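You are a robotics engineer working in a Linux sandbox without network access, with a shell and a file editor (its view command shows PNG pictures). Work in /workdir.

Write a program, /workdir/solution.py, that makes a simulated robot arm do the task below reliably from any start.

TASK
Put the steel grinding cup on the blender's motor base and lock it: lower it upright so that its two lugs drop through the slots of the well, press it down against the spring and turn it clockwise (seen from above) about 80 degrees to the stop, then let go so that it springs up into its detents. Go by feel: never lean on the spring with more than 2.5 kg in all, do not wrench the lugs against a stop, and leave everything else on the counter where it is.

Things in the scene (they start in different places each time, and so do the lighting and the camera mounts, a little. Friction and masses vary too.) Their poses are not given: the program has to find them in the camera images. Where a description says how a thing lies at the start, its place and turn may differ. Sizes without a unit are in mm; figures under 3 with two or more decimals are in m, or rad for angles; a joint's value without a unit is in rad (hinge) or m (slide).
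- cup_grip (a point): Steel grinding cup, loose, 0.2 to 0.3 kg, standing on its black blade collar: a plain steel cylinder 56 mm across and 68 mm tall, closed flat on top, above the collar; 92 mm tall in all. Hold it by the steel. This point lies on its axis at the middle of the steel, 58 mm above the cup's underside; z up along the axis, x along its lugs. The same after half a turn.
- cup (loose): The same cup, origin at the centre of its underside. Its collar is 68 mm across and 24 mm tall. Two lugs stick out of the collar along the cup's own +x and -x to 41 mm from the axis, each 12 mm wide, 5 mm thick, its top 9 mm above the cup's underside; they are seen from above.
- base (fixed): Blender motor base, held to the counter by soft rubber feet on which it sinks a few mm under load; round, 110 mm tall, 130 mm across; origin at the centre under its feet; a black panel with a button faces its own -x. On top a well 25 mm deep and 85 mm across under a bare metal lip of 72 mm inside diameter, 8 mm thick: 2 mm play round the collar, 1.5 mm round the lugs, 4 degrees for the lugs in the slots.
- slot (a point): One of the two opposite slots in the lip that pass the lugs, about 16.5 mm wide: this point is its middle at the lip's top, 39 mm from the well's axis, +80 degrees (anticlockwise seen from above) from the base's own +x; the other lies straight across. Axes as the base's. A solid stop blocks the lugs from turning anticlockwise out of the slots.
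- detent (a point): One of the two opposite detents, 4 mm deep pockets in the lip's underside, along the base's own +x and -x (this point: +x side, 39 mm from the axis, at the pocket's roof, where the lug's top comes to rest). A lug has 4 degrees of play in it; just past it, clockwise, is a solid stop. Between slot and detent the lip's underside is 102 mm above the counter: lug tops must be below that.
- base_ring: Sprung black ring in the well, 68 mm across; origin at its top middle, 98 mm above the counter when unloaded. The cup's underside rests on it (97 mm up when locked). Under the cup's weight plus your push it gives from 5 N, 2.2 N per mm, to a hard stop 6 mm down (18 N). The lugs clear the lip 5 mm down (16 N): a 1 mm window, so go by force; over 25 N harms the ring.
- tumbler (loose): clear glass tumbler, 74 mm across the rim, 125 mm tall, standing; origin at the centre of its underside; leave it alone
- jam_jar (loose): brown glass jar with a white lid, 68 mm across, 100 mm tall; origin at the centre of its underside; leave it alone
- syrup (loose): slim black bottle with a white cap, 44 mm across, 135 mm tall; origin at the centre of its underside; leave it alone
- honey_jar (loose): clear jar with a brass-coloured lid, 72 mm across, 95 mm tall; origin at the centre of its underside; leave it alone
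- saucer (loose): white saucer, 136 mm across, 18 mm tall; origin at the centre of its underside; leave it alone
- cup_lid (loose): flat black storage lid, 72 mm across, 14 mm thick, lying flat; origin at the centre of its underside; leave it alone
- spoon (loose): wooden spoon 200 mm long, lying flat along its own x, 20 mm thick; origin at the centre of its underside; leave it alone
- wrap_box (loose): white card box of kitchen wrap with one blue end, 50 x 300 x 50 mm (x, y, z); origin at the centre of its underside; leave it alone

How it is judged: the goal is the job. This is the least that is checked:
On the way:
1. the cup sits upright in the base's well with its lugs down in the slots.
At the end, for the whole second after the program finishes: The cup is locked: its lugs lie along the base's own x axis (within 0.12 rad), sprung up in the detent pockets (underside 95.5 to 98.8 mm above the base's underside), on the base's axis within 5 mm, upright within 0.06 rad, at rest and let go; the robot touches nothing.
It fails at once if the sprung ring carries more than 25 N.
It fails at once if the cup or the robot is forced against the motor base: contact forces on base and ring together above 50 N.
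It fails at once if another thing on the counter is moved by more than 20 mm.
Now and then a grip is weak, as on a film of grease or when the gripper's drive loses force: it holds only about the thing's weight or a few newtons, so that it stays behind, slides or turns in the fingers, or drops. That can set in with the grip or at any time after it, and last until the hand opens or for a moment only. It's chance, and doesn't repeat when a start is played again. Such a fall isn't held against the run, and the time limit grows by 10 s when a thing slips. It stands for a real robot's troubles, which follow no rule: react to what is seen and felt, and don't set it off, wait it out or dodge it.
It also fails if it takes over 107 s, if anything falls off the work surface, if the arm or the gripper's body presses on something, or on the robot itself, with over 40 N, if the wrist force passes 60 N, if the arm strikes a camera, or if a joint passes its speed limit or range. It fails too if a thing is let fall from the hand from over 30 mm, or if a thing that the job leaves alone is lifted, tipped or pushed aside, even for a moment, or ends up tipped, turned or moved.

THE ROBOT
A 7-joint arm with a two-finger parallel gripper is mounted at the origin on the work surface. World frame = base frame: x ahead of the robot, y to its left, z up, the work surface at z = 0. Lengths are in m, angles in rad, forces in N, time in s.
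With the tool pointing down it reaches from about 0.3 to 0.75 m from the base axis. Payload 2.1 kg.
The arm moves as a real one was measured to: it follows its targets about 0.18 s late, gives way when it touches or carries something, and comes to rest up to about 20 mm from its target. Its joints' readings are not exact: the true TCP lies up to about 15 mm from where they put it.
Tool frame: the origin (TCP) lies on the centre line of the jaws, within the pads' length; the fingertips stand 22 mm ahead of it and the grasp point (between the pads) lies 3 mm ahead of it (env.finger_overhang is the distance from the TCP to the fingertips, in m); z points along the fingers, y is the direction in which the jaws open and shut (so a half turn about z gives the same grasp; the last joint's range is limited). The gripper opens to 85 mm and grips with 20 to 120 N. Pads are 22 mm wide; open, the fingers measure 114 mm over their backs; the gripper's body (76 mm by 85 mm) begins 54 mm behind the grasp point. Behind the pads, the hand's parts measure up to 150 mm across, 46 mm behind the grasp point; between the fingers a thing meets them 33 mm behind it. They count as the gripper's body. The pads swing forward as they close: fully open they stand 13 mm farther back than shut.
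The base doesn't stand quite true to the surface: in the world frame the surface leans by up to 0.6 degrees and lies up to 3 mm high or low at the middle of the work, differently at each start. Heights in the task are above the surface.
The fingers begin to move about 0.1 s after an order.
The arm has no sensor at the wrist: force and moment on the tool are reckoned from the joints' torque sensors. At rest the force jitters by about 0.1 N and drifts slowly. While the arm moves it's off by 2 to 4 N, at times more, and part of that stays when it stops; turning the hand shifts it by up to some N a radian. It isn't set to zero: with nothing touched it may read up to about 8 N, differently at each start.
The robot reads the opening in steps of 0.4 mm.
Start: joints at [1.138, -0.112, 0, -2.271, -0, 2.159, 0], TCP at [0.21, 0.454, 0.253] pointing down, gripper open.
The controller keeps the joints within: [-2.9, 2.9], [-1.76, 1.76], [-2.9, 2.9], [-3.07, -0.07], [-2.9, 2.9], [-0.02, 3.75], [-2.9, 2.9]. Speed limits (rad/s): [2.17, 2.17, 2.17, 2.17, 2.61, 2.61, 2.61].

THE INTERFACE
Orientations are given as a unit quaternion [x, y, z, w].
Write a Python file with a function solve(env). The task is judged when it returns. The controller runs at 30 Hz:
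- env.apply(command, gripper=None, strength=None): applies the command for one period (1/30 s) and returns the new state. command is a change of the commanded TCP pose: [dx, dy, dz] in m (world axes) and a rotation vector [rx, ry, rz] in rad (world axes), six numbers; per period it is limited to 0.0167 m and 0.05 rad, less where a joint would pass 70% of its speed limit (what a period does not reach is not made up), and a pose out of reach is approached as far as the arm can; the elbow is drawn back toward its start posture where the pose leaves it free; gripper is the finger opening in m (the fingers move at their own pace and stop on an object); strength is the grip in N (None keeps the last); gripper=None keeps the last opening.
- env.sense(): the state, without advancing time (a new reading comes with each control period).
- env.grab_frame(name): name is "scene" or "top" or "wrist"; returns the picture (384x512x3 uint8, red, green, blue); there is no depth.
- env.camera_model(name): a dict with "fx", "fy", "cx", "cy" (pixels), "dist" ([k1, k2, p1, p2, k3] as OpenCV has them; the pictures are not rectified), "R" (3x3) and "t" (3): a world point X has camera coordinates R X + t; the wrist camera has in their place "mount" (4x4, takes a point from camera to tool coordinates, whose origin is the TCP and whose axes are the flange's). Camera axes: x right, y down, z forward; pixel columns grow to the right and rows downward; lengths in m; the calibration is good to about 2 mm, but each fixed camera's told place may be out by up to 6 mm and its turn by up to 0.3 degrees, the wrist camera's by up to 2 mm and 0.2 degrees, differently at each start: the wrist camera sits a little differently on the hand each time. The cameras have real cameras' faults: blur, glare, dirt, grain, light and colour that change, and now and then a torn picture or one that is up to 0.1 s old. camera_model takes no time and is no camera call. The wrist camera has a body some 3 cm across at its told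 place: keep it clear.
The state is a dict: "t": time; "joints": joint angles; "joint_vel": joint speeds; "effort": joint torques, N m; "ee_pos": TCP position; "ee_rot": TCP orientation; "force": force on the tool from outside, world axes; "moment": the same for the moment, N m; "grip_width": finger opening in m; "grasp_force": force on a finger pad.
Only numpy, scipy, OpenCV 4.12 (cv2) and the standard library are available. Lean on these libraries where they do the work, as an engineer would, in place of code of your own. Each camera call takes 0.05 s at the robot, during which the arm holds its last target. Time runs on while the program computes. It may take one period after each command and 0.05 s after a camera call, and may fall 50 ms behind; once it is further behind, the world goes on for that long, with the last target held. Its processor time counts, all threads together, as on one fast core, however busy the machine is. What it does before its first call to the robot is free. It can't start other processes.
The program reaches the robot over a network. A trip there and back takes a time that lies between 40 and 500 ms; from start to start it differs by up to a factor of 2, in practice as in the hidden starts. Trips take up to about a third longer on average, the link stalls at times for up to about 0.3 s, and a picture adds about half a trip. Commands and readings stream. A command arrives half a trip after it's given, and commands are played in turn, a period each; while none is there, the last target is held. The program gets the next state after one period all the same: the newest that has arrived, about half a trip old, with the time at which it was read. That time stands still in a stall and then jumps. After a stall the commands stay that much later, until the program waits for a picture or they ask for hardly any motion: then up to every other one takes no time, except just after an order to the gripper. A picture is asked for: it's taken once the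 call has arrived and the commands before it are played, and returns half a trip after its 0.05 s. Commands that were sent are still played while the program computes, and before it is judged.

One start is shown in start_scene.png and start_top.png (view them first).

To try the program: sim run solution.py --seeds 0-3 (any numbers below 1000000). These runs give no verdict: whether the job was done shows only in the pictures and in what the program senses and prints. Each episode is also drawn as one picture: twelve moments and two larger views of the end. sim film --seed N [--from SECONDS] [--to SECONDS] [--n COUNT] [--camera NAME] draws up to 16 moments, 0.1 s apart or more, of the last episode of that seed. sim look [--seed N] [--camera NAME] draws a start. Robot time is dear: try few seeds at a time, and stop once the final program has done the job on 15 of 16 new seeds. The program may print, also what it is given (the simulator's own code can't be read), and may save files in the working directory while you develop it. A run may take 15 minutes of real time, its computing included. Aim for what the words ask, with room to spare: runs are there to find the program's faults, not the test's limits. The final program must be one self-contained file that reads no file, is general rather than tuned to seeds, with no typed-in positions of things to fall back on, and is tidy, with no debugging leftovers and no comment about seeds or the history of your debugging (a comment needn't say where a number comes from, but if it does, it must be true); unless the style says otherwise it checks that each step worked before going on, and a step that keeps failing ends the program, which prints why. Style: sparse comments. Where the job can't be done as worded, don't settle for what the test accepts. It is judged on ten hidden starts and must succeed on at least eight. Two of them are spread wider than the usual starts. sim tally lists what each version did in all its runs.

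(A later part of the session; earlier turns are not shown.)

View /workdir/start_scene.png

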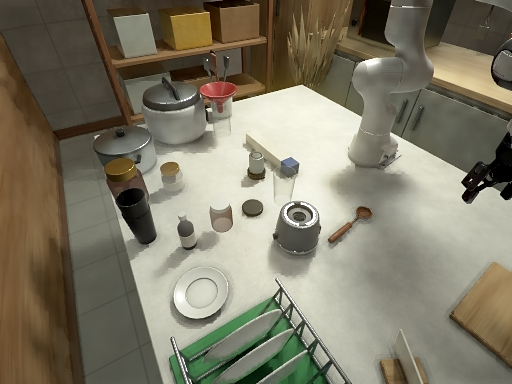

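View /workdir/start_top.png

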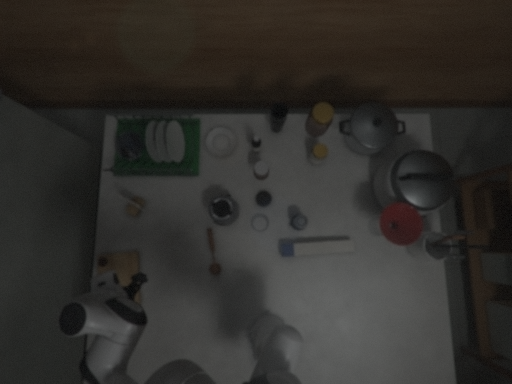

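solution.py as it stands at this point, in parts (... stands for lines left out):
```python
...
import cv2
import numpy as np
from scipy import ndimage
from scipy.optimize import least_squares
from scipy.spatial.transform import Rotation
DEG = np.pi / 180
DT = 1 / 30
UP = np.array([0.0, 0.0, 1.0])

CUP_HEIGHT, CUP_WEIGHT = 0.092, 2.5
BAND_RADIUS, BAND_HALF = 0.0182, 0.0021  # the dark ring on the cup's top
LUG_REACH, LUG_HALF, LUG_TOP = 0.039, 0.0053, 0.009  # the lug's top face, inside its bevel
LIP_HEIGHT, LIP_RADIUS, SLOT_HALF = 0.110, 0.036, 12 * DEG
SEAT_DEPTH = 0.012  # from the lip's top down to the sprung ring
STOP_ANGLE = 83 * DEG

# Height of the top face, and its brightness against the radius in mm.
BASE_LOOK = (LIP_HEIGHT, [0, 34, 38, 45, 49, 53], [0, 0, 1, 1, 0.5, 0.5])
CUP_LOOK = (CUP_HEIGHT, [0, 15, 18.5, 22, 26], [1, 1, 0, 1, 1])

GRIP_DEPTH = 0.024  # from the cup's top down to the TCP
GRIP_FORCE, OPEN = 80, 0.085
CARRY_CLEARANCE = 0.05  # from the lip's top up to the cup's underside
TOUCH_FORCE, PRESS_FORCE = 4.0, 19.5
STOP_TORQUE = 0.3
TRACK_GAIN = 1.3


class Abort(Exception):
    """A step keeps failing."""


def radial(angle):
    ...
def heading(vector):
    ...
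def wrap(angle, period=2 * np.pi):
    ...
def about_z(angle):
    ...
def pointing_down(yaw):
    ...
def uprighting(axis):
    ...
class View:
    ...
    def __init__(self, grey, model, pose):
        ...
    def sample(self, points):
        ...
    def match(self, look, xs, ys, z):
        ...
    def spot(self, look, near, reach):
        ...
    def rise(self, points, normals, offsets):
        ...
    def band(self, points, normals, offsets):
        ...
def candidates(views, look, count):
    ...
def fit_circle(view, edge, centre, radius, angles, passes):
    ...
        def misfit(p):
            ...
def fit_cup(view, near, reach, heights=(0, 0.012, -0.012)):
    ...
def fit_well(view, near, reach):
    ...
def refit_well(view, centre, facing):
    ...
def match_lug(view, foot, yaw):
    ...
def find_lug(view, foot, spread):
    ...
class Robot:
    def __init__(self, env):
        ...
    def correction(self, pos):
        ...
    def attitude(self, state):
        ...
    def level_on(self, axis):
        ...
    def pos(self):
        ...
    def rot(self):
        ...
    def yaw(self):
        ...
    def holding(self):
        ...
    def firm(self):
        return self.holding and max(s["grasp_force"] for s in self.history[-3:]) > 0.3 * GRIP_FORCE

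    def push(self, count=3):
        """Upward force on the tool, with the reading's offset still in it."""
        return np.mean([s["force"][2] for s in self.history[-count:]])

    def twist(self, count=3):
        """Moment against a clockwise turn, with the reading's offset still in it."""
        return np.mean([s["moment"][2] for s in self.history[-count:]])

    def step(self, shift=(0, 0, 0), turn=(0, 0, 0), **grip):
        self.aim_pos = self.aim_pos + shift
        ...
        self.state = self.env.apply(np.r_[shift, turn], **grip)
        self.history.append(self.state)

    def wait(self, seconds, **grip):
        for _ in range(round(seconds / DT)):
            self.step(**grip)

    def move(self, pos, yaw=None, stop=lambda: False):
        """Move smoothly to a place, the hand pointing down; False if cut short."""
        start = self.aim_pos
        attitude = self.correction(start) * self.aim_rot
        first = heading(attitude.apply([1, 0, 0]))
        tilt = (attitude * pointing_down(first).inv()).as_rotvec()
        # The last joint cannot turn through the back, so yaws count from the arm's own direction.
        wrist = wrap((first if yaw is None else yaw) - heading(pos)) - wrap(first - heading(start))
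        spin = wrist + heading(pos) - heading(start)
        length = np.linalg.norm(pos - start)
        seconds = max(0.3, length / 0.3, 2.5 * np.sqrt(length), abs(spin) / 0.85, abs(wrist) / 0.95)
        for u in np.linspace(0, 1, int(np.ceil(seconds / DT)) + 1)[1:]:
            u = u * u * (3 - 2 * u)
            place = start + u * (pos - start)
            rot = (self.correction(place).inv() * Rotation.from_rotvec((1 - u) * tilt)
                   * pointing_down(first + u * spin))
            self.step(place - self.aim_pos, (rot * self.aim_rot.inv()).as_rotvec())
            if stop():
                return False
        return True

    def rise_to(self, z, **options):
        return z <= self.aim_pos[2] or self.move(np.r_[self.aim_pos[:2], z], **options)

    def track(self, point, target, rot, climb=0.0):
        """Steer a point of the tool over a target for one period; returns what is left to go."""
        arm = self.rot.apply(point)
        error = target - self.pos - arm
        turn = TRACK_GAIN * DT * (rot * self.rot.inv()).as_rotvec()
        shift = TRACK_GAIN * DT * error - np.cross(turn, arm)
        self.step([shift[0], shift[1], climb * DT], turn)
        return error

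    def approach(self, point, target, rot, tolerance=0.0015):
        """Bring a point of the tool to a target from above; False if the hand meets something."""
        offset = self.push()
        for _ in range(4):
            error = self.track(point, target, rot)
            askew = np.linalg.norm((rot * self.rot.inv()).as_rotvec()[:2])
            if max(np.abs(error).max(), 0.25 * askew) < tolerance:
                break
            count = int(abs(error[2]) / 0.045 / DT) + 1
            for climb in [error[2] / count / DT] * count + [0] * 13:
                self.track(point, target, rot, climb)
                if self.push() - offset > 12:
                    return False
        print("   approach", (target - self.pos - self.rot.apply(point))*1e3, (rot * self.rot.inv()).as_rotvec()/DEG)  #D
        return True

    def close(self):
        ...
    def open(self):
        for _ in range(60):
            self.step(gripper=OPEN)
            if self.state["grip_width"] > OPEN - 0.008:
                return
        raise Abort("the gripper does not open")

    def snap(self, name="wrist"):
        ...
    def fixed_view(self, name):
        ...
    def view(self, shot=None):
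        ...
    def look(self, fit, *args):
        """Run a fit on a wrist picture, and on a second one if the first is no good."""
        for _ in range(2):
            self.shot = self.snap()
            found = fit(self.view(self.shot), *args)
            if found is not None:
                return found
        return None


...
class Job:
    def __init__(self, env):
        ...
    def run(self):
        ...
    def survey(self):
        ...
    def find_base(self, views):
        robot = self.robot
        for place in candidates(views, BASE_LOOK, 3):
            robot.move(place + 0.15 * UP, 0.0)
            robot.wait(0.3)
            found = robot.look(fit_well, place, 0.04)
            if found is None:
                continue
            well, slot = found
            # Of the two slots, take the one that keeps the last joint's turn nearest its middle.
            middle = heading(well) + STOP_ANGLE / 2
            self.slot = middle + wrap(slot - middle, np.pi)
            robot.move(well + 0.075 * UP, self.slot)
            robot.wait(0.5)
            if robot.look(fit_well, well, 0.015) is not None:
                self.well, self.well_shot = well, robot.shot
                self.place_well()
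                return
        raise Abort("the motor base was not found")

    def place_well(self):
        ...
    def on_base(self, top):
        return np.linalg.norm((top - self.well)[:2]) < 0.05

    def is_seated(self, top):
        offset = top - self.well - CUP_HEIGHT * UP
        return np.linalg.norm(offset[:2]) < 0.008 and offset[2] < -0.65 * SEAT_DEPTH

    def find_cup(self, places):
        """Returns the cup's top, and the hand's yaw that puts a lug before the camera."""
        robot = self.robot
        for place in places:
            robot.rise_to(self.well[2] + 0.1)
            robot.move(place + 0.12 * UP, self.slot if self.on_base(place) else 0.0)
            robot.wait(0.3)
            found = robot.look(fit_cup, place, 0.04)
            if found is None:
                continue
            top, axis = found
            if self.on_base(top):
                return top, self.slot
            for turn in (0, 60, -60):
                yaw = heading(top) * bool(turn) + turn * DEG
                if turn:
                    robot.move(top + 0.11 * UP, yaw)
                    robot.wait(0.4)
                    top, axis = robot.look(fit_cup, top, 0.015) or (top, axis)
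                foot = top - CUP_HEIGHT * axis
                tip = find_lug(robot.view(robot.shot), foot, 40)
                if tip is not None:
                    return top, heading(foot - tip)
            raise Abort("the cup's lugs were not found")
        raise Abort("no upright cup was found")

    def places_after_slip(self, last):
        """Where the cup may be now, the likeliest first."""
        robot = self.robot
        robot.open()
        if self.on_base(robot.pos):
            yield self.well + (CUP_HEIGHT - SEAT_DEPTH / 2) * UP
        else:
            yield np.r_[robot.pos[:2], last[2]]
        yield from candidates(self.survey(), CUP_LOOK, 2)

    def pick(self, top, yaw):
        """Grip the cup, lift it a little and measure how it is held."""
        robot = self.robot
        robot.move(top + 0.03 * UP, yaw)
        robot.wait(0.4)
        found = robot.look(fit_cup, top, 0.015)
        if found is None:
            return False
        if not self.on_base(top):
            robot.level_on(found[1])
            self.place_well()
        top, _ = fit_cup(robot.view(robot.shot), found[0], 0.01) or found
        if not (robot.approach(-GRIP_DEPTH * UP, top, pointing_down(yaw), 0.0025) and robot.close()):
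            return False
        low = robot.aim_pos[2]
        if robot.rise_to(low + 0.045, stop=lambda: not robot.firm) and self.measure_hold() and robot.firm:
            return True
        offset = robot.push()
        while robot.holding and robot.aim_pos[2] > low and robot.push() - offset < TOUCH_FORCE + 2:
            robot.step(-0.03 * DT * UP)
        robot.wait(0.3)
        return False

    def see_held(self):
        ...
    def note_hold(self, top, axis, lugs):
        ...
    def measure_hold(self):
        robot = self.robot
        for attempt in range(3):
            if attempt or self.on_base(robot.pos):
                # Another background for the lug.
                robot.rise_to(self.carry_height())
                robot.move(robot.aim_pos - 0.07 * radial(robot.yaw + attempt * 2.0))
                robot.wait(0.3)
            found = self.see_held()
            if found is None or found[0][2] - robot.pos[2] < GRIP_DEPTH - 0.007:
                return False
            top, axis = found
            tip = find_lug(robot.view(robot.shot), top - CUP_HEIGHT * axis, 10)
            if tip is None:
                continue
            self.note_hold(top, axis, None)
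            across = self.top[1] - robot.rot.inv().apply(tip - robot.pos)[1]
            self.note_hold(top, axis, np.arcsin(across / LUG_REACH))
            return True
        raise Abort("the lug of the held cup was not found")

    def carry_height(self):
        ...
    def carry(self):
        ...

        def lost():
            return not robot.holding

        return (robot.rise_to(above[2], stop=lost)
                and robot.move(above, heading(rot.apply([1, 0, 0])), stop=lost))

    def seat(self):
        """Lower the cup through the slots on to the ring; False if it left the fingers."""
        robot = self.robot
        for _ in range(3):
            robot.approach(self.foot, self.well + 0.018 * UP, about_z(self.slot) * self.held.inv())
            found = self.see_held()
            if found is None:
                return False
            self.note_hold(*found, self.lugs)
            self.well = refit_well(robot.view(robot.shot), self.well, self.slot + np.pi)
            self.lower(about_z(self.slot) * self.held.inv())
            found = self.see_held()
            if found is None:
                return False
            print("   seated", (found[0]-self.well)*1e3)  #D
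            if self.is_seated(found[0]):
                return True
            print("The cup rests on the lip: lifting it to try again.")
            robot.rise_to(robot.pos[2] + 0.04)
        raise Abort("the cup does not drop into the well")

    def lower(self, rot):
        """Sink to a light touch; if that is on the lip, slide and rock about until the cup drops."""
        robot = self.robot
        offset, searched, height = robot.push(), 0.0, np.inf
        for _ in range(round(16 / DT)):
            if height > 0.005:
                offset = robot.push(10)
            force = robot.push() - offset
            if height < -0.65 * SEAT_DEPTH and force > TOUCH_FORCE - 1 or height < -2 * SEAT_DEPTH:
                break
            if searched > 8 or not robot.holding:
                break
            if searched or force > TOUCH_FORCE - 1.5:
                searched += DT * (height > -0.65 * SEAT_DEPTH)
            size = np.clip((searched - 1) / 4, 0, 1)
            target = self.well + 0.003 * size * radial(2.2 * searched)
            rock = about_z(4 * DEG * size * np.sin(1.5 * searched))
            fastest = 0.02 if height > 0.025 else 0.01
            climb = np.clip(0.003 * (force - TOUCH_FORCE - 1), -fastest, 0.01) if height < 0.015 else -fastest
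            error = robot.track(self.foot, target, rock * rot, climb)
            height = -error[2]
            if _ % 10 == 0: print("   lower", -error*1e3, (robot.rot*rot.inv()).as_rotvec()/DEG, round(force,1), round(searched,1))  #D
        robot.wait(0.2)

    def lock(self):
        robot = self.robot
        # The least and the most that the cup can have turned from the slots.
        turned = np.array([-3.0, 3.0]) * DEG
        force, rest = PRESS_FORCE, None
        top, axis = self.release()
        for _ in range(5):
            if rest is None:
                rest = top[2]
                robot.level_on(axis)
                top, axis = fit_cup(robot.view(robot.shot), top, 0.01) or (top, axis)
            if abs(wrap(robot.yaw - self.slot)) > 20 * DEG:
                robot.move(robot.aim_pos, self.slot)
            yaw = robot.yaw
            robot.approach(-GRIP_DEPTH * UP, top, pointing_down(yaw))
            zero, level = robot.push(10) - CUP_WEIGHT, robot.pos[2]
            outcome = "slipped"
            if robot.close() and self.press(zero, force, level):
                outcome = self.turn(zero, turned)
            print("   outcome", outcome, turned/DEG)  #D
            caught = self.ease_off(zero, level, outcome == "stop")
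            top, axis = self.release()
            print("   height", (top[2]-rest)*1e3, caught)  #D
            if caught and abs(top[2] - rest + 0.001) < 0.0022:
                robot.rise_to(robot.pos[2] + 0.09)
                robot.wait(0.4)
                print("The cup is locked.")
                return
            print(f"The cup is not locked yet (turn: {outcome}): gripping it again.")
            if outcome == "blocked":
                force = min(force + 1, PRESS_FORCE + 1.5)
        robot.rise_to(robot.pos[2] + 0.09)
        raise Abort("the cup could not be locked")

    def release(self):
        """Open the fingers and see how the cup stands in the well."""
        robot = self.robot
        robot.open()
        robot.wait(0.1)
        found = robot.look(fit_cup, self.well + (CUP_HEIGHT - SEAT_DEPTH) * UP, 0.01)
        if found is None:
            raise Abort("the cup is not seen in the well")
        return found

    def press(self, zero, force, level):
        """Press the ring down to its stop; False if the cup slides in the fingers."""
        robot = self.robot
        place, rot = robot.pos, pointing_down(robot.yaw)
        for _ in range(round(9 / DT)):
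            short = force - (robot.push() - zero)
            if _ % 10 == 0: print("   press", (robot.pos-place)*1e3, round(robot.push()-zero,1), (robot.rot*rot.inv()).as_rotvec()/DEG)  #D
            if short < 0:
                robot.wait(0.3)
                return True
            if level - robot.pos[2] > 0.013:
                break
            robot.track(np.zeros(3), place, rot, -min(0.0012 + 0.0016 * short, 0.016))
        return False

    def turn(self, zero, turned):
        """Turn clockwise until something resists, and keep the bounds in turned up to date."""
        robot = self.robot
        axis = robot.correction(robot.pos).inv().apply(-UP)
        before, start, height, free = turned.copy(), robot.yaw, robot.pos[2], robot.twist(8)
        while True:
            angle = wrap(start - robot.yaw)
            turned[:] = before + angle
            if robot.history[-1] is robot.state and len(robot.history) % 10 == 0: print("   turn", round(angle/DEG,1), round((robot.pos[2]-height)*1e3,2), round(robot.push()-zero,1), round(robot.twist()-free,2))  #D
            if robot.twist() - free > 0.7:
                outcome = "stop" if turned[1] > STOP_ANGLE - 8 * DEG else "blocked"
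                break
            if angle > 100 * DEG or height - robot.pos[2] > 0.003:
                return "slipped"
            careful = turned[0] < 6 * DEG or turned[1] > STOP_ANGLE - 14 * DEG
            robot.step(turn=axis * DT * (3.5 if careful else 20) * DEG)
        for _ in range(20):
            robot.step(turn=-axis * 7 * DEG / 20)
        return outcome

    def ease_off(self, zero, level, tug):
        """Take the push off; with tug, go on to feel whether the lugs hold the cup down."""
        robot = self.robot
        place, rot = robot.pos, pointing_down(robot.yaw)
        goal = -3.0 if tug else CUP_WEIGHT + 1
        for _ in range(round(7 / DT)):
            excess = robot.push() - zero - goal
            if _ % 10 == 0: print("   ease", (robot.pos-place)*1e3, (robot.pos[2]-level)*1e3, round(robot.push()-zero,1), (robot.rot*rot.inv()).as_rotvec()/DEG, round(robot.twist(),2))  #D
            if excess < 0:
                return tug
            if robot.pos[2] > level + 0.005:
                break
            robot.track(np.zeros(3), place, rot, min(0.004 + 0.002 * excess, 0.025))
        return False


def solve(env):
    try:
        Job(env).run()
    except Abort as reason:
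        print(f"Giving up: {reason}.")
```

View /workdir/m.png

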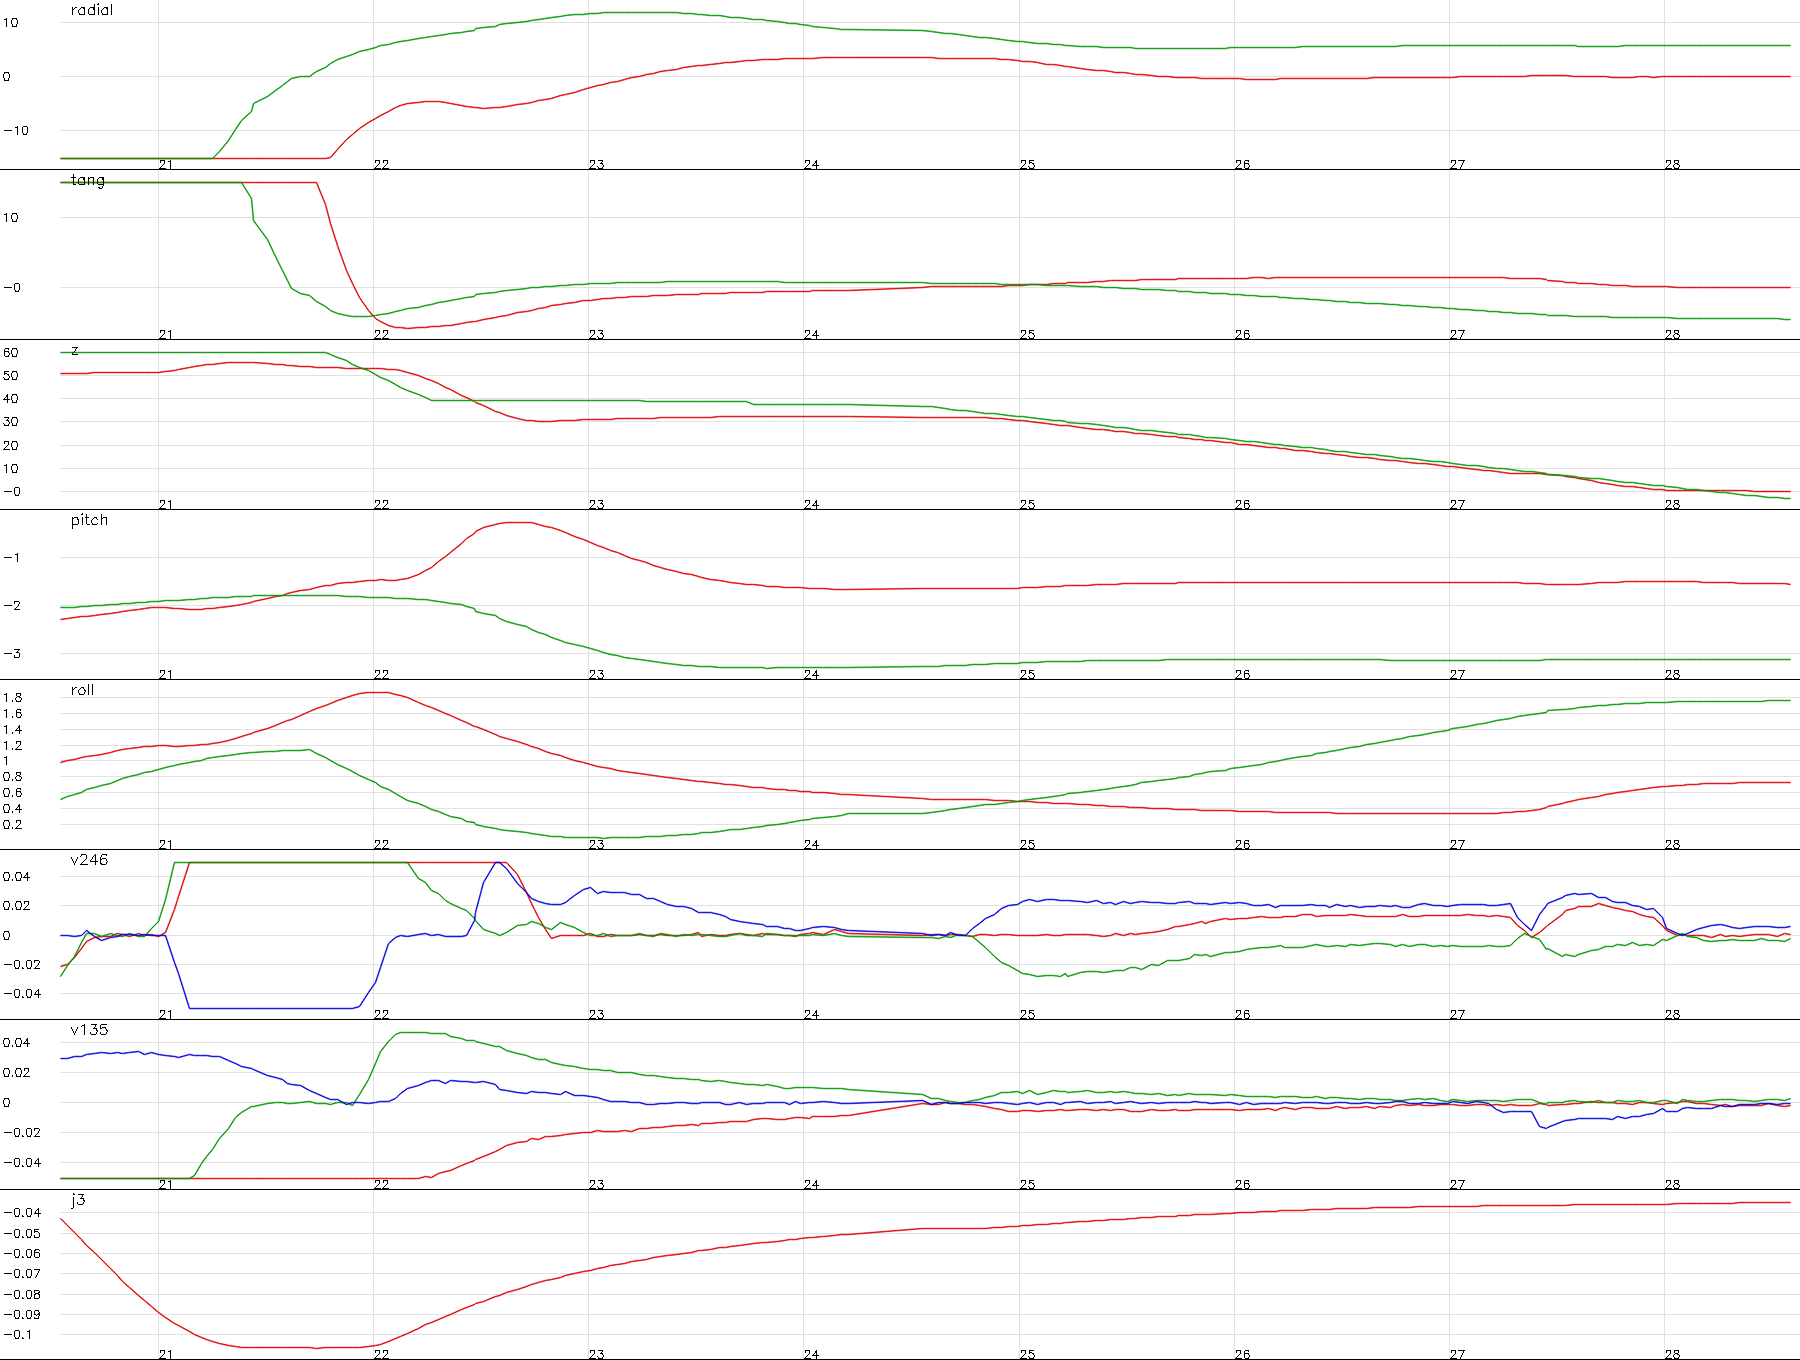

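```bash
cd /workdir; python3 - <<'E'
exec(open('ed.py').read())
rep("GRIP_FORCE, OPEN = 80, 0.085","GRIP_FORCE, OPEN = 80, 0.074")
rep("TOUCH_FORCE, PRESS_FORCE = 4.0, 19.5\nSTOP_TORQUE = 0.3\n","TOUCH_FORCE, PRESS_FORCE = 4.0, 19.3\nTORQUE_LIMIT, STOP_RISE = 0.7, 0.22\n")
rep("STOP_ANGLE = 83 * DEG","STOP_ANGLE, SLOT_PLAY = 83 * DEG, 3 * DEG")
between("    def twist(self","    def step(",'''    def twist(self, count=3, ago=0):
        """Moment against a clockwise turn, with the reading's offset still in it."""
        return np.mean([s["moment"][2] for s in self.history[-count - ago:len(self.history) - ago]])

''')
rep('''    def move(self, pos''','''    def settle(self):
        """Wait until the hand has caught up with its target and stands still."""
        self.wait(0.3)
        for _ in range(20):
            then = self.history[-4]
            if self.state["t"] > then["t"] and np.linalg.norm(self.pos - then["ee_pos"]) < 0.0005:
                return
            self.step()

    def move(self, pos''')
between("    def track(self","    def approach(",'''    def track(self, point, target, rot, climb=0.0, slack=0.0, jiggle=(0, 0, 0)):
        """Steer a point of the tool over a target for one period; returns what is left to go.

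        Joint friction leaves the hand well short of its target, so the errors are integrated.
        A tilt of less than slack is let be.
        """
        arm = self.rot.apply(point)
        error = target - self.pos - arm
        askew = (rot * self.rot.inv()).as_rotvec()
        turn = TRACK_GAIN * DT * (askew - np.clip(askew, -slack, slack) * [1, 1, 0])
        shift = TRACK_GAIN * DT * error - np.cross(turn, arm)
        self.step(np.r_[shift[:2], climb * DT] + jiggle, turn)
        return error

''')
rep('''        for _ in range(60):
            self.step(gripper=OPEN)
            if self.state["grip_width"] > OPEN - 0.008:''','''        for _ in range(60):
            self.step(gripper=OPEN)
            if self.state["grip_width"] > OPEN - 0.004:''')
rep('''        for _ in range(2):
            self.shot = self.snap()''','''        self.settle()
        for _ in range(2):
            self.shot = self.snap()''')
rep('''            robot.wait(0.3)
            found = robot.look(fit_well''','''            found = robot.look(fit_well''')
rep('''            robot.wait(0.5)
            if robot.look''','''            if robot.look''')
between("    def find_cup(self","    def places_after_slip",'''    def find_cup(self, places):
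        """Returns the cup's top, and the hand's yaw that puts a lug before the camera."""
        robot = self.robot
        for top in places:
            for yaw in (self.slot,) if self.on_base(top) else (0.0, 60 * DEG, -60 * DEG):
                robot.rise_to(self.well[2] + 0.1)
                robot.move(top + 0.12 * UP, yaw)
                found = robot.look(fit_cup, top, 0.04)
                if found is None:
                    break
                top, axis = found
                if self.on_base(top):
                    return top, self.slot
                foot = top - CUP_HEIGHT * axis
                tip = find_lug(robot.view(robot.shot), foot, 40)
                if tip is not None:
                    return top, heading(top) + wrap(heading(foot - tip) - heading(top), np.pi)
        raise Abort("no upright cup with its lugs in sight was found")

''')
rep('''        robot.move(top + 0.03 * UP, yaw)
        robot.wait(0.4)
''','''        robot.step(gripper=OPEN)
        robot.move(top + 0.03 * UP, yaw)
''')
rep('''                robot.wait(0.3)
            found = self.see_held()''','''            found = self.see_held()''')
between("    def seat(self","def solve(env)",'''    def seat(self):
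        """Lower the cup through the slots on to the ring; False if that needs a new grip."""
        robot = self.robot
        for _ in range(2):
            robot.wait(0.35)
            robot.approach(self.foot, self.well + 0.021 * UP, about_z(self.slot) * self.held.inv(), 0.008)
            found = self.see_held()
            if found is None:
                return False
            self.note_hold(*found, self.lugs)
            self.well = refit_well(robot.view(robot.shot), self.well, self.slot + np.pi)
            self.lower(about_z(self.slot) * self.held.inv())
            found = self.see_held()
            if found is None:
                return False
            print("   seated", (found[0]-self.well)*1e3)  #D
            if self.is_seated(found[0]):
                return True
            slid = np.linalg.norm(robot.pos + robot.rot.apply(self.top) - found[0]) > 0.004
            if slid or not robot.firm or _:
                return False
            print("The cup rests on the lip: lifting it to try again.")
            robot.rise_to(robot.pos[2] + 0.045)
        return False

    def lower(self, rot):
        """Sink to a light touch; if that is on the lip, slide and rock about until the cup drops."""
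        robot = self.robot
        sideways = radial(heading(self.well) + np.pi / 2)
        offset, height, astray, paused, searched = robot.push(), np.inf, 0.0, 0.0, 0.0
        for tick in range(round(16 / DT)):
            if height > 0.004:
                offset = robot.push(10)
            force = robot.push() - offset
            inside = height < -0.65 * SEAT_DEPTH
            if (inside and force > TOUCH_FORCE - 2) or height < -2 * SEAT_DEPTH:
                break
            if searched > 7 or not robot.holding:
                break
            if not inside and (searched or force > TOUCH_FORCE - 1.5):
                searched += DT
            climb = np.clip(0.003 * (force - TOUCH_FORCE), -0.011, 0.011)
            if 0.002 < height < 0.009 and astray > 0.0009 and paused < 3 and robot.firm:
                climb, paused = 0.0, paused + DT
            size = np.clip((searched - 1) / 5, 0, 1)
            target = self.well + 0.0028 * size * radial(1.6 * searched)
            rock = about_z(4 * DEG * size * np.sin(1.1 * searched))
            # A quick sideways jiggle of the target keeps the first joint from sticking.
            jiggle = 0.0025 * np.diff(np.sin(np.array([tick, tick + 1]) * np.pi / 3)) * sideways
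            error = robot.track(self.foot, target, rock * rot, climb, 0.6 * DEG, jiggle)
            height, astray = -error[2], np.linalg.norm(error[:2])
            if tick % 10 == 0: print("   lower", -error*1e3, (robot.rot*rot.inv()).as_rotvec()/DEG, round(force,1), round(paused,1), round(searched,1))  #D

    def lock(self):
        robot = self.robot
        top, axis = self.release()
        robot.level_on(axis)
        top, _ = fit_cup(robot.view(robot.shot), top, 0.01) or (top, axis)
        rest, force = top[2], PRESS_FORCE
        # The least and the most that the cup can have turned from the middle of the slots.
        turned = np.array([-SLOT_PLAY, SLOT_PLAY])
        for _ in range(5):
            if abs(wrap(robot.yaw - self.slot)) > 15 * DEG:
                robot.move(robot.aim_pos, self.slot)
                robot.settle()
            robot.approach(-GRIP_DEPTH * UP, top, pointing_down(robot.yaw))
            zero, level = robot.push(10) - CUP_WEIGHT, robot.pos[2] + rest - top[2]
            outcome = "slipped"
            if robot.close() and self.press(zero, force, level):
                outcome, turned = self.turn(zero, turned)
            print("   outcome", outcome, turned/DEG)  #D
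            caught = self.ease_off(zero, level, outcome)
            top, _ = self.release()
            print("   height", (top[2]-rest)*1e3, caught, _[:2]/DEG)  #D
            if caught and abs(rest - DETENT_DEPTH - top[2]) < 0.0022:
                robot.rise_to(robot.pos[2] + 0.08)
                robot.settle()
                print("The cup is locked.")
                return
            print(f"The cup is not locked yet ({outcome}): gripping it again.")
            if outcome == "blocked":
                force = min(force + 1, PRESS_FORCE + 2)
        robot.rise_to(robot.pos[2] + 0.08)
        raise Abort("the cup could not be locked")

    def release(self):
        """Open the fingers and see how the cup stands in the well."""
        robot = self.robot
        robot.open()
        found = robot.look(fit_cup, self.well + (CUP_HEIGHT - SEAT_DEPTH) * UP, 0.01)
        if found is None:
            raise Abort("the cup is not seen in the well")
        return found

    def press(self, zero, force, level):
        """Press the ring down to its stop; False if the cup slides in the fingers."""
        robot = self.robot
        place, rot = robot.pos, pointing_down(robot.yaw)
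        for _ in range(round(9 / DT)):
            short = force - (robot.push() - zero)
            if _ % 15 == 0: print("   press", (robot.pos-place)*1e3, round(robot.push()-zero,1), (robot.rot*rot.inv()).as_rotvec()/DEG)  #D
            if level - robot.pos[2] > 0.013 or not robot.firm:
                break
            if short < 0:
                robot.wait(0.2)
                print("   pressed", (level-robot.pos[2])*1e3, robot.push()-zero)  #D
                return True
            robot.track(np.zeros(3), place, rot, -min(0.0018 + 0.0016 * short, 0.016))
        return False

    def turn(self, zero, before):
        """Turn clockwise until something resists; returns why it ended and the new bounds on the turn."""
        robot = self.robot
        axis = robot.correction(robot.pos).inv().apply(-UP)
        start, height, free = robot.yaw, robot.pos[2], robot.twist(6)
        angles, ordered, relief, slow = [0.0], 0.0, 0.0, 0.0
        while True:
            angles.append(wrap(start - robot.yaw))
            least, most = before + angles[-1]
            if len(angles) % 12 == 0: print("   turn", round(angles[-1]/DEG,1), round((robot.pos[2]-height)*1e3,2), round(robot.push()-zero,1), round(robot.twist()-free,2))  #D
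            near_stop = most > STOP_ANGLE - 8 * DEG
            stiffening = near_stop and slow > 0.6 and angles[-1] > 6 * DEG and robot.twist() - robot.twist(6, 16) > STOP_RISE
            if stiffening or robot.twist() - free > TORQUE_LIMIT:
                print("   felt", angles[-1]/DEG, robot.twist()-free, robot.push()-zero)  #D
                return ("stop" if near_stop else "blocked"), np.array([least - 2 * BACK_OFF, most])
            if least > STOP_ANGLE + 8 * DEG or ordered > 120 * DEG:
                return "slipped", np.array([before[0], most])
            if height - robot.pos[2] > 0.003 or not robot.firm:
                return "slipped", before + [angles[-25:][0], ordered]
            careful = least < SLOT_PLAY or before[1] + ordered > STOP_ANGLE - 5 * DEG
            slow = slow + DT if careful else 0.0
            step = DT * (3.5 if careful else 22) * DEG
            # Once the lip holds the lugs down, take the strain off the arm so that it cannot sink further.
            lift = 0.005 * DT * ((least > 2 * SLOT_PLAY and relief < 0.006) or robot.push() - zero > 22.5)
            ordered, relief = ordered + step, relief + lift
            robot.step(lift * UP, step * axis)

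    def ease_off(self, zero, level, outcome):
        """Take the twist and the push off; at the stop, go on to feel that the lugs hold the cup down."""
        robot = self.robot
        place, yaw = robot.pos, robot.yaw
        if outcome == "slipped":
            robot.wait(0.4)
            yaw = robot.yaw
        else:
            yaw += BACK_OFF
            axis = robot.correction(place).inv().apply(UP)
            for _ in range(15):
                robot.step(turn=axis * (BACK_OFF + WIND_UP) / 15)
            robot.wait(0.3)
        goal = -2.0 if outcome == "stop" else CUP_WEIGHT + 2
        for _ in range(round(7 / DT)):
            excess = robot.push() - zero - goal
            if _ % 10 == 0: print("   ease", (robot.pos[2]-level)*1e3, round(robot.push()-zero,1), wrap(robot.yaw-yaw)/DEG, round(robot.twist(),2))  #D
            if excess < 0:
                return outcome == "stop"
            if robot.pos[2] > level + 0.005:
                break
            robot.track(np.zeros(3), place, pointing_down(yaw), min(0.003 + 0.002 * excess, 0.025))
        return False


''')
rep("STOP_ANGLE, SLOT","DETENT_DEPTH = 0.001  # a locked cup stands this much lower than one resting in the slots\nSTOP_ANGLE, SLOT")
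rep("TRACK_GAIN = 1.3","BACK_OFF, WIND_UP = 3 * DEG, 5 * DEG  # from the stop into the detents; spring and friction of the wrist\nTRACK_GAIN = 1.3")
save()
E
cat solution.py rec.py > t.py; sim run t.py --seeds 0,2 > o.txt; cat o.txt
rm pics/look*; for s in $(seq 100 123); do sim look --seed $s --camera top; done > l.txt; python3 -c "
import cv2,numpy as np
f=[l.split()[1] for l in open('l.txt')]
im=[cv2.resize(cv2.imread(x)[105:275,150:380],None,fx=1.45,fy=1.45,interpolation=cv2.INTER_CUBIC) for x in f];im=[np.clip(i*(130/i.mean()),0,255).astype(np.uint8) for i in im]
cv2.imwrite('m.png',np.vstack([np.hstack(im[6*i:6*i+6]) for i in range(4)]))"
```

View /workdir/m.png

```text
seed 0: ran (49.62 s, 0.45 s of it while the program computed)
  peaks (forces smoothed over 0.04 s; joint_speed as a share of its limit): {'wrist_N': 16.49, 'joint_speed': 0.54}
  printed:
    6.0    wellfit [ 508.7131 -159.3312  120.3529] 46.5 0.875 0.12381569636273265
    7.7    wellfit [ 508.1865 -155.7749  117.8725] 46.5 0.7666666666666667 0.13511528229930392
    7.7    wellfit [ 508.1865 -155.7749  117.8725] 46.5 0.7666666666666667 0.13511528229930392
    11.2    cupfit (array([496.0632, 335.7742, 105.8927]), array([-1.2549,  0.4594])) 1.0
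    11.2    lug 39.25318458418369 17.90376052802923 0.09547096905905322
    12.8    cupfit (array([493.9793, 337.6098, 104.8638]), array([-1.4585, -0.1077])) 1.0
    12.8    lean [0.7348 1.2647 0.    ]
    12.8    wellfit [ 506.6827 -154.3808  118.5358] 46.5 0.7416666666666667 0.1343513584462448
    12.8    cupfit (array([493.3385, 337.5597, 104.8087]), array([-0.0182, -0.0247])) 1.0
    15.3    approach [-0.3944  0.5584 -1.2931] [ 0.2213  0.2079 -0.1566]
    16.0    grip 0.054740000000000004 84.67529654502869
    17.2    cupfit (array([495.4506, 335.7082, 140.2226]), array([-0.0186, -0.1976])) 1.0
    17.2    lug 40.00000000000001 17.96144963820888 0.1743731447326009
    17.2    hold [ -0.4679  -0.3575 -22.9224] [-1.3264 -0.3575 69.0675] [0.5347 0.    ] 0.0
    17.2    hold [ -0.4679  -0.3575 -22.9224] [-1.3264 -0.3575 69.0675] [0.5347 0.    ] 2.0339068139537306
    21.5    approach [0.2472 0.4001 1.0353] [ 0.2321 -0.6577  0.1459]
    21.8    cupfit (array([ 508.3278, -155.0361,  230.8465]), array([0.2684, 0.0334])) 1.0
    21.8    hold [ -0.5633  -0.449  -23.1845] [-1.2723 -0.449  68.8127] [ 0.4415 -0.    ] 2.0339068139537306
    21.8    refit [-0.2849 -0.0919  0.    ] 0.9347826086956522
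    22.1    lower [ 1.4621 -0.5842 20.3118] [-0.0113  0.2912 -0.0326] -0.1 0.0 0.0
    22.4    lower [ 1.7211  0.1121 20.31  ] [-0.0012  0.2777  0.0863] 0.1 0.0 0.0
    22.8    lower [ 1.9198 -0.2576 20.3067] [0.0047 0.2202 0.0253] -0.4 0.0 0.0
    23.1    lower [ 2.3647 -1.373  17.7207] [-0.019   0.2415  0.0056] 0.3 0.0 0.0
    23.4    lower [ 2.3186 -1.2677 13.9006] [-0.0147  0.2672  0.0187] -0.1 0.0 0.0
    23.8    lower [ 1.3043 -0.814  10.3009] [0.0048 0.2618 0.0588] 0.1 0.0 0.0
    24.1    lower [ 0.3508 -0.2532  6.9368] [0.0192 0.2546 0.0634] -0.3 0.1 0.0
    24.4    lower [-0.2719  0.4101  3.2757] [0.0336 0.2595 0.0932] 0.4 0.1 0.0
    24.8    lower [-0.5468  0.0657  1.011 ] [0.0332 0.2322 0.0812] 0.8 0.1 0.0
    25.1    lower [-0.4381  0.516  -2.7675] [0.0348 0.2355 0.1029] 0.6 0.1 0.0
    25.4    lower [-0.2356  0.2372 -6.046 ] [0.0423 0.2356 0.1129] 0.4 0.1 0.0
    25.8    lower [-0.0704 -0.0595 -9.6776] [0.0455 0.2324 0.0623] 1.2 0.1 0.0
    26.1    cupfit (array([ 506.8222, -154.6954,  200.0128]), array([ 0.2563, -0.1687])) 0.9833333333333333
    26.1    seated [ 0.4244 -0.2226 81.4769]
    27.4    cupfit (array([ 506.5951, -153.8138,  200.067 ]), array([0.0373, 0.3706])) 1.0
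    27.4    lean [1.1001 1.3378 0.0036]
    27.4    cupfit (array([ 506.5648, -153.9944,  200.1077]), array([0.0041, 0.0231])) 1.0
    29.9    approach [-2.1382 -0.8031  1.3221] [-0.5954  0.3334 -0.7394]
    30.6    grip 0.054740000000000004 83.3267605304718
    30.6    press [0. 0. 0.] 5.4 [ 0.0504 -0.1453 -0.0001]
    31.2    press [-0.0581 -0.003  -0.0458] 5.3 [ 0.061  -0.1406 -0.0052]
    31.6    press [-0.2321  0.05   -0.2807] 5.7 [ 0.0046 -0.1137 -0.0111]
    32.2    press [-0.4639  0.2751 -1.9896] 8.7 [-0.1001 -0.3289 -0.0176]
    32.7    press [-0.4698  0.3577 -4.205 ] 12.2 [-0.1261 -0.3662 -0.0203]
    33.2    press [-0.391   0.345  -6.3031] 16.3 [-0.1081 -0.2981 -0.0174]
    33.6    press [-0.3523  0.3417 -7.5461] 18.3 [-0.0951 -0.2539 -0.014 ]
    34.3    pressed 8.16608553844439 19.66653074003196
    34.7    turn 0.0 -0.05 20.0 -0.0
    35.0    turn 0.6 -0.05 19.8 0.18
    35.5    turn 2.0 -0.06 19.5 0.18
    35.8    turn 3.3 -0.04 19.5 0.21
    36.3    turn 4.8 -0.05 20.0 0.18
    36.7    turn 6.2 -0.05 19.9 0.19
    37.0    turn 8.4 -0.04 19.4 0.18
    37.4    turn 16.2 -0.02 19.9 0.13
    37.9    turn 25.3 0.01 19.7 0.08
    38.3    turn 34.3 0.12 18.5 0.01
    38.7    turn 43.0 0.26 18.0 -0.02
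    39.1    turn 51.6 0.27 17.7 0.02
    39.5    turn 60.3 0.28 17.9 0.04
    39.9    turn 68.8 0.28 18.7 0.05
    40.3    turn 74.6 0.27 17.7 0.07
    40.7    turn 76.1 0.28 18.0 0.11
    41.1    turn 77.4 0.25 18.2 0.15
    41.5    turn 78.8 0.25 18.1 0.12
    41.9    turn 80.2 0.23 18.0 0.12
    42.3    turn 81.7 0.22 17.6 0.08
    42.7    turn 82.8 0.22 17.8 0.27
    42.7    felt 82.88202418856454 0.30666481036564275 17.661394563481934
    42.7    outcome stop [73.882 85.882]
    43.5    ease -7.954483752484476 17.9 -1.748297448126035 -0.61
    43.9    ease -7.940712688629642 17.8 -0.32124252535087316 -0.57
    44.2    ease -6.897082455665393 15.2 0.09784938867529556 -0.56
    44.5    ease -5.001098480327065 11.7 0.25041203868010997 -0.53
    44.9    ease -2.9817699637969817 8.4 0.25089902292925714 -0.53
    45.2    ease -1.132010494270752 4.5 0.24508937867794037 -0.53
    45.5    ease -0.36965200312369384 0.4 0.2399071849960715 -0.53
    45.9    ease 0.02198601353314844 -2.0 0.23554447804281275 -0.52
    46.7    cupfit (array([ 508.4313, -157.8242,  198.9499]), array([ 0.2656, -0.2843])) 1.0
    46.7    height -1.1577738840894691 True [ 0.2656 -0.2843]
    48.2 The cup is locked.
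    d/r_05274.pkl
seed 2: ran (53.45 s, 0.48 s of it while the program computed)
  peaks (forces smoothed over 0.04 s; joint_speed as a share of its limit): {'wrist_N': 17.96, 'joint_speed': 0.55}
  printed:
    6.4    wellfit [ 628.9914 -166.1564  117.7772] 52.0 0.7916666666666666 0.1108777084034895
    8.3    wellfit [ 628.0786 -163.5872  116.7705] 52.0 0.725 0.13750168437186333
    8.3    wellfit [ 628.0786 -163.5872  116.7705] 52.0 0.725 0.13750168437186333
    11.5    cupfit (array([463.5309, 282.2572, 100.8231]), array([-1.7293, -0.2605])) 1.0
    11.5    lug 39.75078615574791 13.665746465857136 0.08539248466822798
    13.1    cupfit (array([461.3212, 283.9457, 100.5637]), array([-1.1092, -0.146 ])) 1.0
    13.1    lean [0.4581 1.0208 0.    ]
    13.1    wellfit [ 626.5313 -162.8404  117.2308] 52.0 0.85 0.13480841402941632
    13.1    cupfit (array([460.8341, 283.8877, 100.4921]), array([-0.0577, -0.0344])) 1.0
    15.7    approach [-0.3067  0.3664 -1.4229] [ 0.1373  0.1191 -0.2146]
    16.4    grip 0.054740000000000004 84.76820826530457
    17.6    cupfit (array([462.0557, 281.3276, 133.7162]), array([-0.2663,  0.4243])) 1.0
    17.6    lug 39.00080127382001 12.921566309162298 0.12288936320169144
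    17.6    hold [ -0.7714   0.1104 -22.6434] [-1.3557  0.1104 69.3547] [0.3639 0.    ] 0.0
    17.6    hold [ -0.7714   0.1104 -22.6434] [-1.3557  0.1104 69.3547] [0.3639 0.    ] 1.202544460893665
    21.8    approach [ 6.5571 -4.1569 -2.6854] [-0.3025 -1.2283  0.2432]
    22.4    cupfit (array([ 625.5403, -159.7652,  231.094 ]), array([ 1.0867, -1.3873])) 1.0
    22.4    hold [ -0.9656   0.0067 -22.8029] [-1.6871  0.0067 69.1915] [0.4493 0.    ] 1.202544460893665
    22.4    refit [-0.451   0.4251  0.    ] 0.9347826086956522
    22.8    lower [-1.7058  4.4447 21.891 ] [1.1332 0.7236 0.0135] 0.1 0.0 0.0
    23.2    lower [-1.2917  5.2146 21.8434] [1.2081 0.6615 0.0635] 0.1 0.0 0.0
    23.5    lower [-0.458   3.1368 19.2792] [1.1079 0.5685 0.078 ] 0.1 0.0 0.0
    23.8    lower [ 0.3843  1.1675 15.2407] [0.8754 0.5653 0.2757] 0.2 0.0 0.0
    24.2    lower [ 1.1302 -0.0558 11.964 ] [0.7334 0.5577 0.4778] 0.2 0.0 0.0
    24.5    lower [ 1.7848 -0.9684  8.6993] [0.6626 0.5509 0.5886] -0.0 0.0 0.0
    24.8    lower [ 2.5189 -0.9774  5.6034] [0.647  0.5467 0.6857] 0.1 0.3 0.0
    25.1    lower [ 2.5428 -1.2734  4.835 ] [0.6553 0.5545 0.7284] -0.2 0.7 0.0
    25.5    lower [ 2.6591 -0.8372  4.7679] [0.6837 0.5489 0.8254] -0.2 1.0 0.0
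    25.8    lower [ 2.5716 -1.089   4.7186] [0.6576 0.561  0.6359] -0.1 1.3 0.0
    26.2    lower [ 2.4231 -0.9068  4.252 ] [0.6172 0.5826 0.3403] 0.0 1.7 0.0
    26.5    lower [ 2.0473 -0.4804  3.3268] [0.5874 0.6163 0.073 ] -0.4 2.0 0.0
    26.8    lower [ 1.6199 -0.5261  2.5484] [ 0.5815  0.6426 -0.0883] -0.4 2.3 0.0
    27.2    lower [ 1.3473 -0.4628  1.9087] [ 0.5808  0.6473 -0.1309] -0.3 2.6 0.0
    27.5    lower [ 1.2016 -0.1438  1.3496] [ 0.5852  0.6438 -0.1098] -0.2 2.6 0.0
    27.8    lower [ 0.5109 -0.2138 -0.7934] [ 0.5625  0.5939 -0.0764] -0.0 2.6 0.0
    28.2    lower [-0.4551 -0.5307 -3.7008] [ 0.5315  0.5515 -0.0904] -0.1 2.6 0.0
    28.5    lower [-0.5412 -0.4324 -5.3279] [ 0.4661  0.4356 -0.0234] 0.9 2.6 0.0
    28.8    lower [-0.3182 -0.6814 -7.5733] [ 0.3891  0.1779 -0.033 ] 0.7 2.6 0.0
    29.2    lower [-0.4353 -0.9434 -9.1384] [ 0.3471  0.0634 -0.055 ] 0.8 2.6 0.0
    29.8    cupfit (array([ 625.839 , -163.2988,  197.5871]), array([ 0.4657, -0.4605])) 1.0
    29.8    seated [-0.2413 -0.8836 80.3563]
    30.9    cupfit (array([ 626.0057, -161.361 ,  197.1751]), array([0.2369, 0.8055])) 1.0
    30.9    lean [1.2972 0.9892 0.0076]
    30.9    cupfit (array([ 625.9075, -161.6934,  197.1294]), array([-0.0111, -0.0159])) 1.0
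    32.8    approach [ 0.8887  1.0378 -0.0271] [-0.1696  0.0173  0.0495]
    33.5    grip 0.054740000000000004 83.54681611061096
    33.5    press [0. 0. 0.] 4.8 [ 0.0313 -0.0482 -0.    ]
    34.0    press [-0.0257  0.0098 -0.0301] 4.8 [ 0.0318 -0.0442 -0.0056]
    34.5    press [-0.0869  0.0497 -1.811 ] 7.6 [ 0.021  -0.0804 -0.014 ]
    35.0    press [-0.1633  0.1392 -3.4998] 9.9 [-0.0047 -0.1574 -0.0174]
    35.5    press [-0.2077  0.2088 -5.4871] 13.2 [-0.0242 -0.1926 -0.0177]
    36.0    press [-0.1908  0.2323 -7.1626] 15.9 [-0.0265 -0.1822 -0.0167]
    36.5    press [-0.1671  0.2417 -8.2137] 17.5 [-0.0198 -0.1525 -0.0136]
    37.0    press [-0.1739  0.2454 -8.4569] 19.0 [-0.0178 -0.143  -0.0127]
    37.4    pressed 8.444507750375973 19.585937468474935
    37.6    turn -0.0 -0.03 19.7 0.01
    38.1    turn 0.3 -0.02 19.8 0.23
    38.5    turn 1.6 -0.03 19.7 0.21
    38.9    turn 2.9 -0.02 19.8 0.24
    39.3    turn 4.4 -0.02 19.7 0.23
    39.7    turn 5.7 -0.03 19.3 0.19
    40.1    turn 7.1 -0.02 18.9 0.18
    40.5    turn 11.6 0.05 18.9 0.17
    40.9    turn 20.5 0.18 18.6 0.15
    41.3    turn 28.9 0.41 18.6 0.18
    41.7    turn 37.7 0.61 17.3 0.18
    42.1    turn 46.6 0.79 17.0 0.15
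    42.5    turn 55.4 0.79 18.3 0.24
    42.9    turn 64.0 0.76 18.3 0.21
    43.3    turn 72.8 0.72 17.3 0.22
    43.7    turn 75.4 0.69 17.9 0.26
    44.1    turn 76.8 0.68 17.9 0.29
    44.5    turn 78.4 0.66 18.0 0.29
    44.9    turn 79.9 0.51 18.6 0.27
    45.3    turn 81.3 0.45 18.6 0.27
    45.7    turn 82.6 0.39 18.3 0.43
    45.8    felt 82.80685413416946 0.49865440933800054 18.39214626385965
    45.8    outcome stop [73.8069 85.8069]
    46.6    ease -7.880368847651059 17.3 -2.9133465309185644 -0.1
    46.9    ease -7.635539782835682 16.7 -0.20051504067974069 -0.14
    47.3    ease -7.090690076165501 15.7 0.3992462645628093 -0.12
    47.6    ease -4.941626233806396 12.5 0.6653726203043475 -0.1
    47.9    ease -2.9232567419734403 9.3 0.6487069499262245 -0.11
    48.3    ease -1.2118382352966084 5.2 0.6298640651950945 -0.07
    48.6    ease -0.4405700341603147 1.5 0.6125366840993386 -0.03
    48.9    ease -0.035930018484231496 -0.7 0.6013016620764683 -0.01
    49.3    ease 0.06939339543277079 -1.4 0.5922978452290354 0.01
    49.6    ease 0.19045841586282086 -2.1 0.5866221556448865 0.03
    50.5    cupfit (array([ 628.7592, -165.0244,  195.5717]), array([-0.3571, -0.8344])) 0.9916666666666667
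    50.5    height -1.5577011193157186 True [-0.3571 -0.8344]
    52.0 The cup is locked.
    d/r_52161.pkl
seed 0 drawn, picture: /workdir/pics/film_13_0.png
seed 2 drawn, picture: /workdir/pics/film_13_2.png
2 run
```

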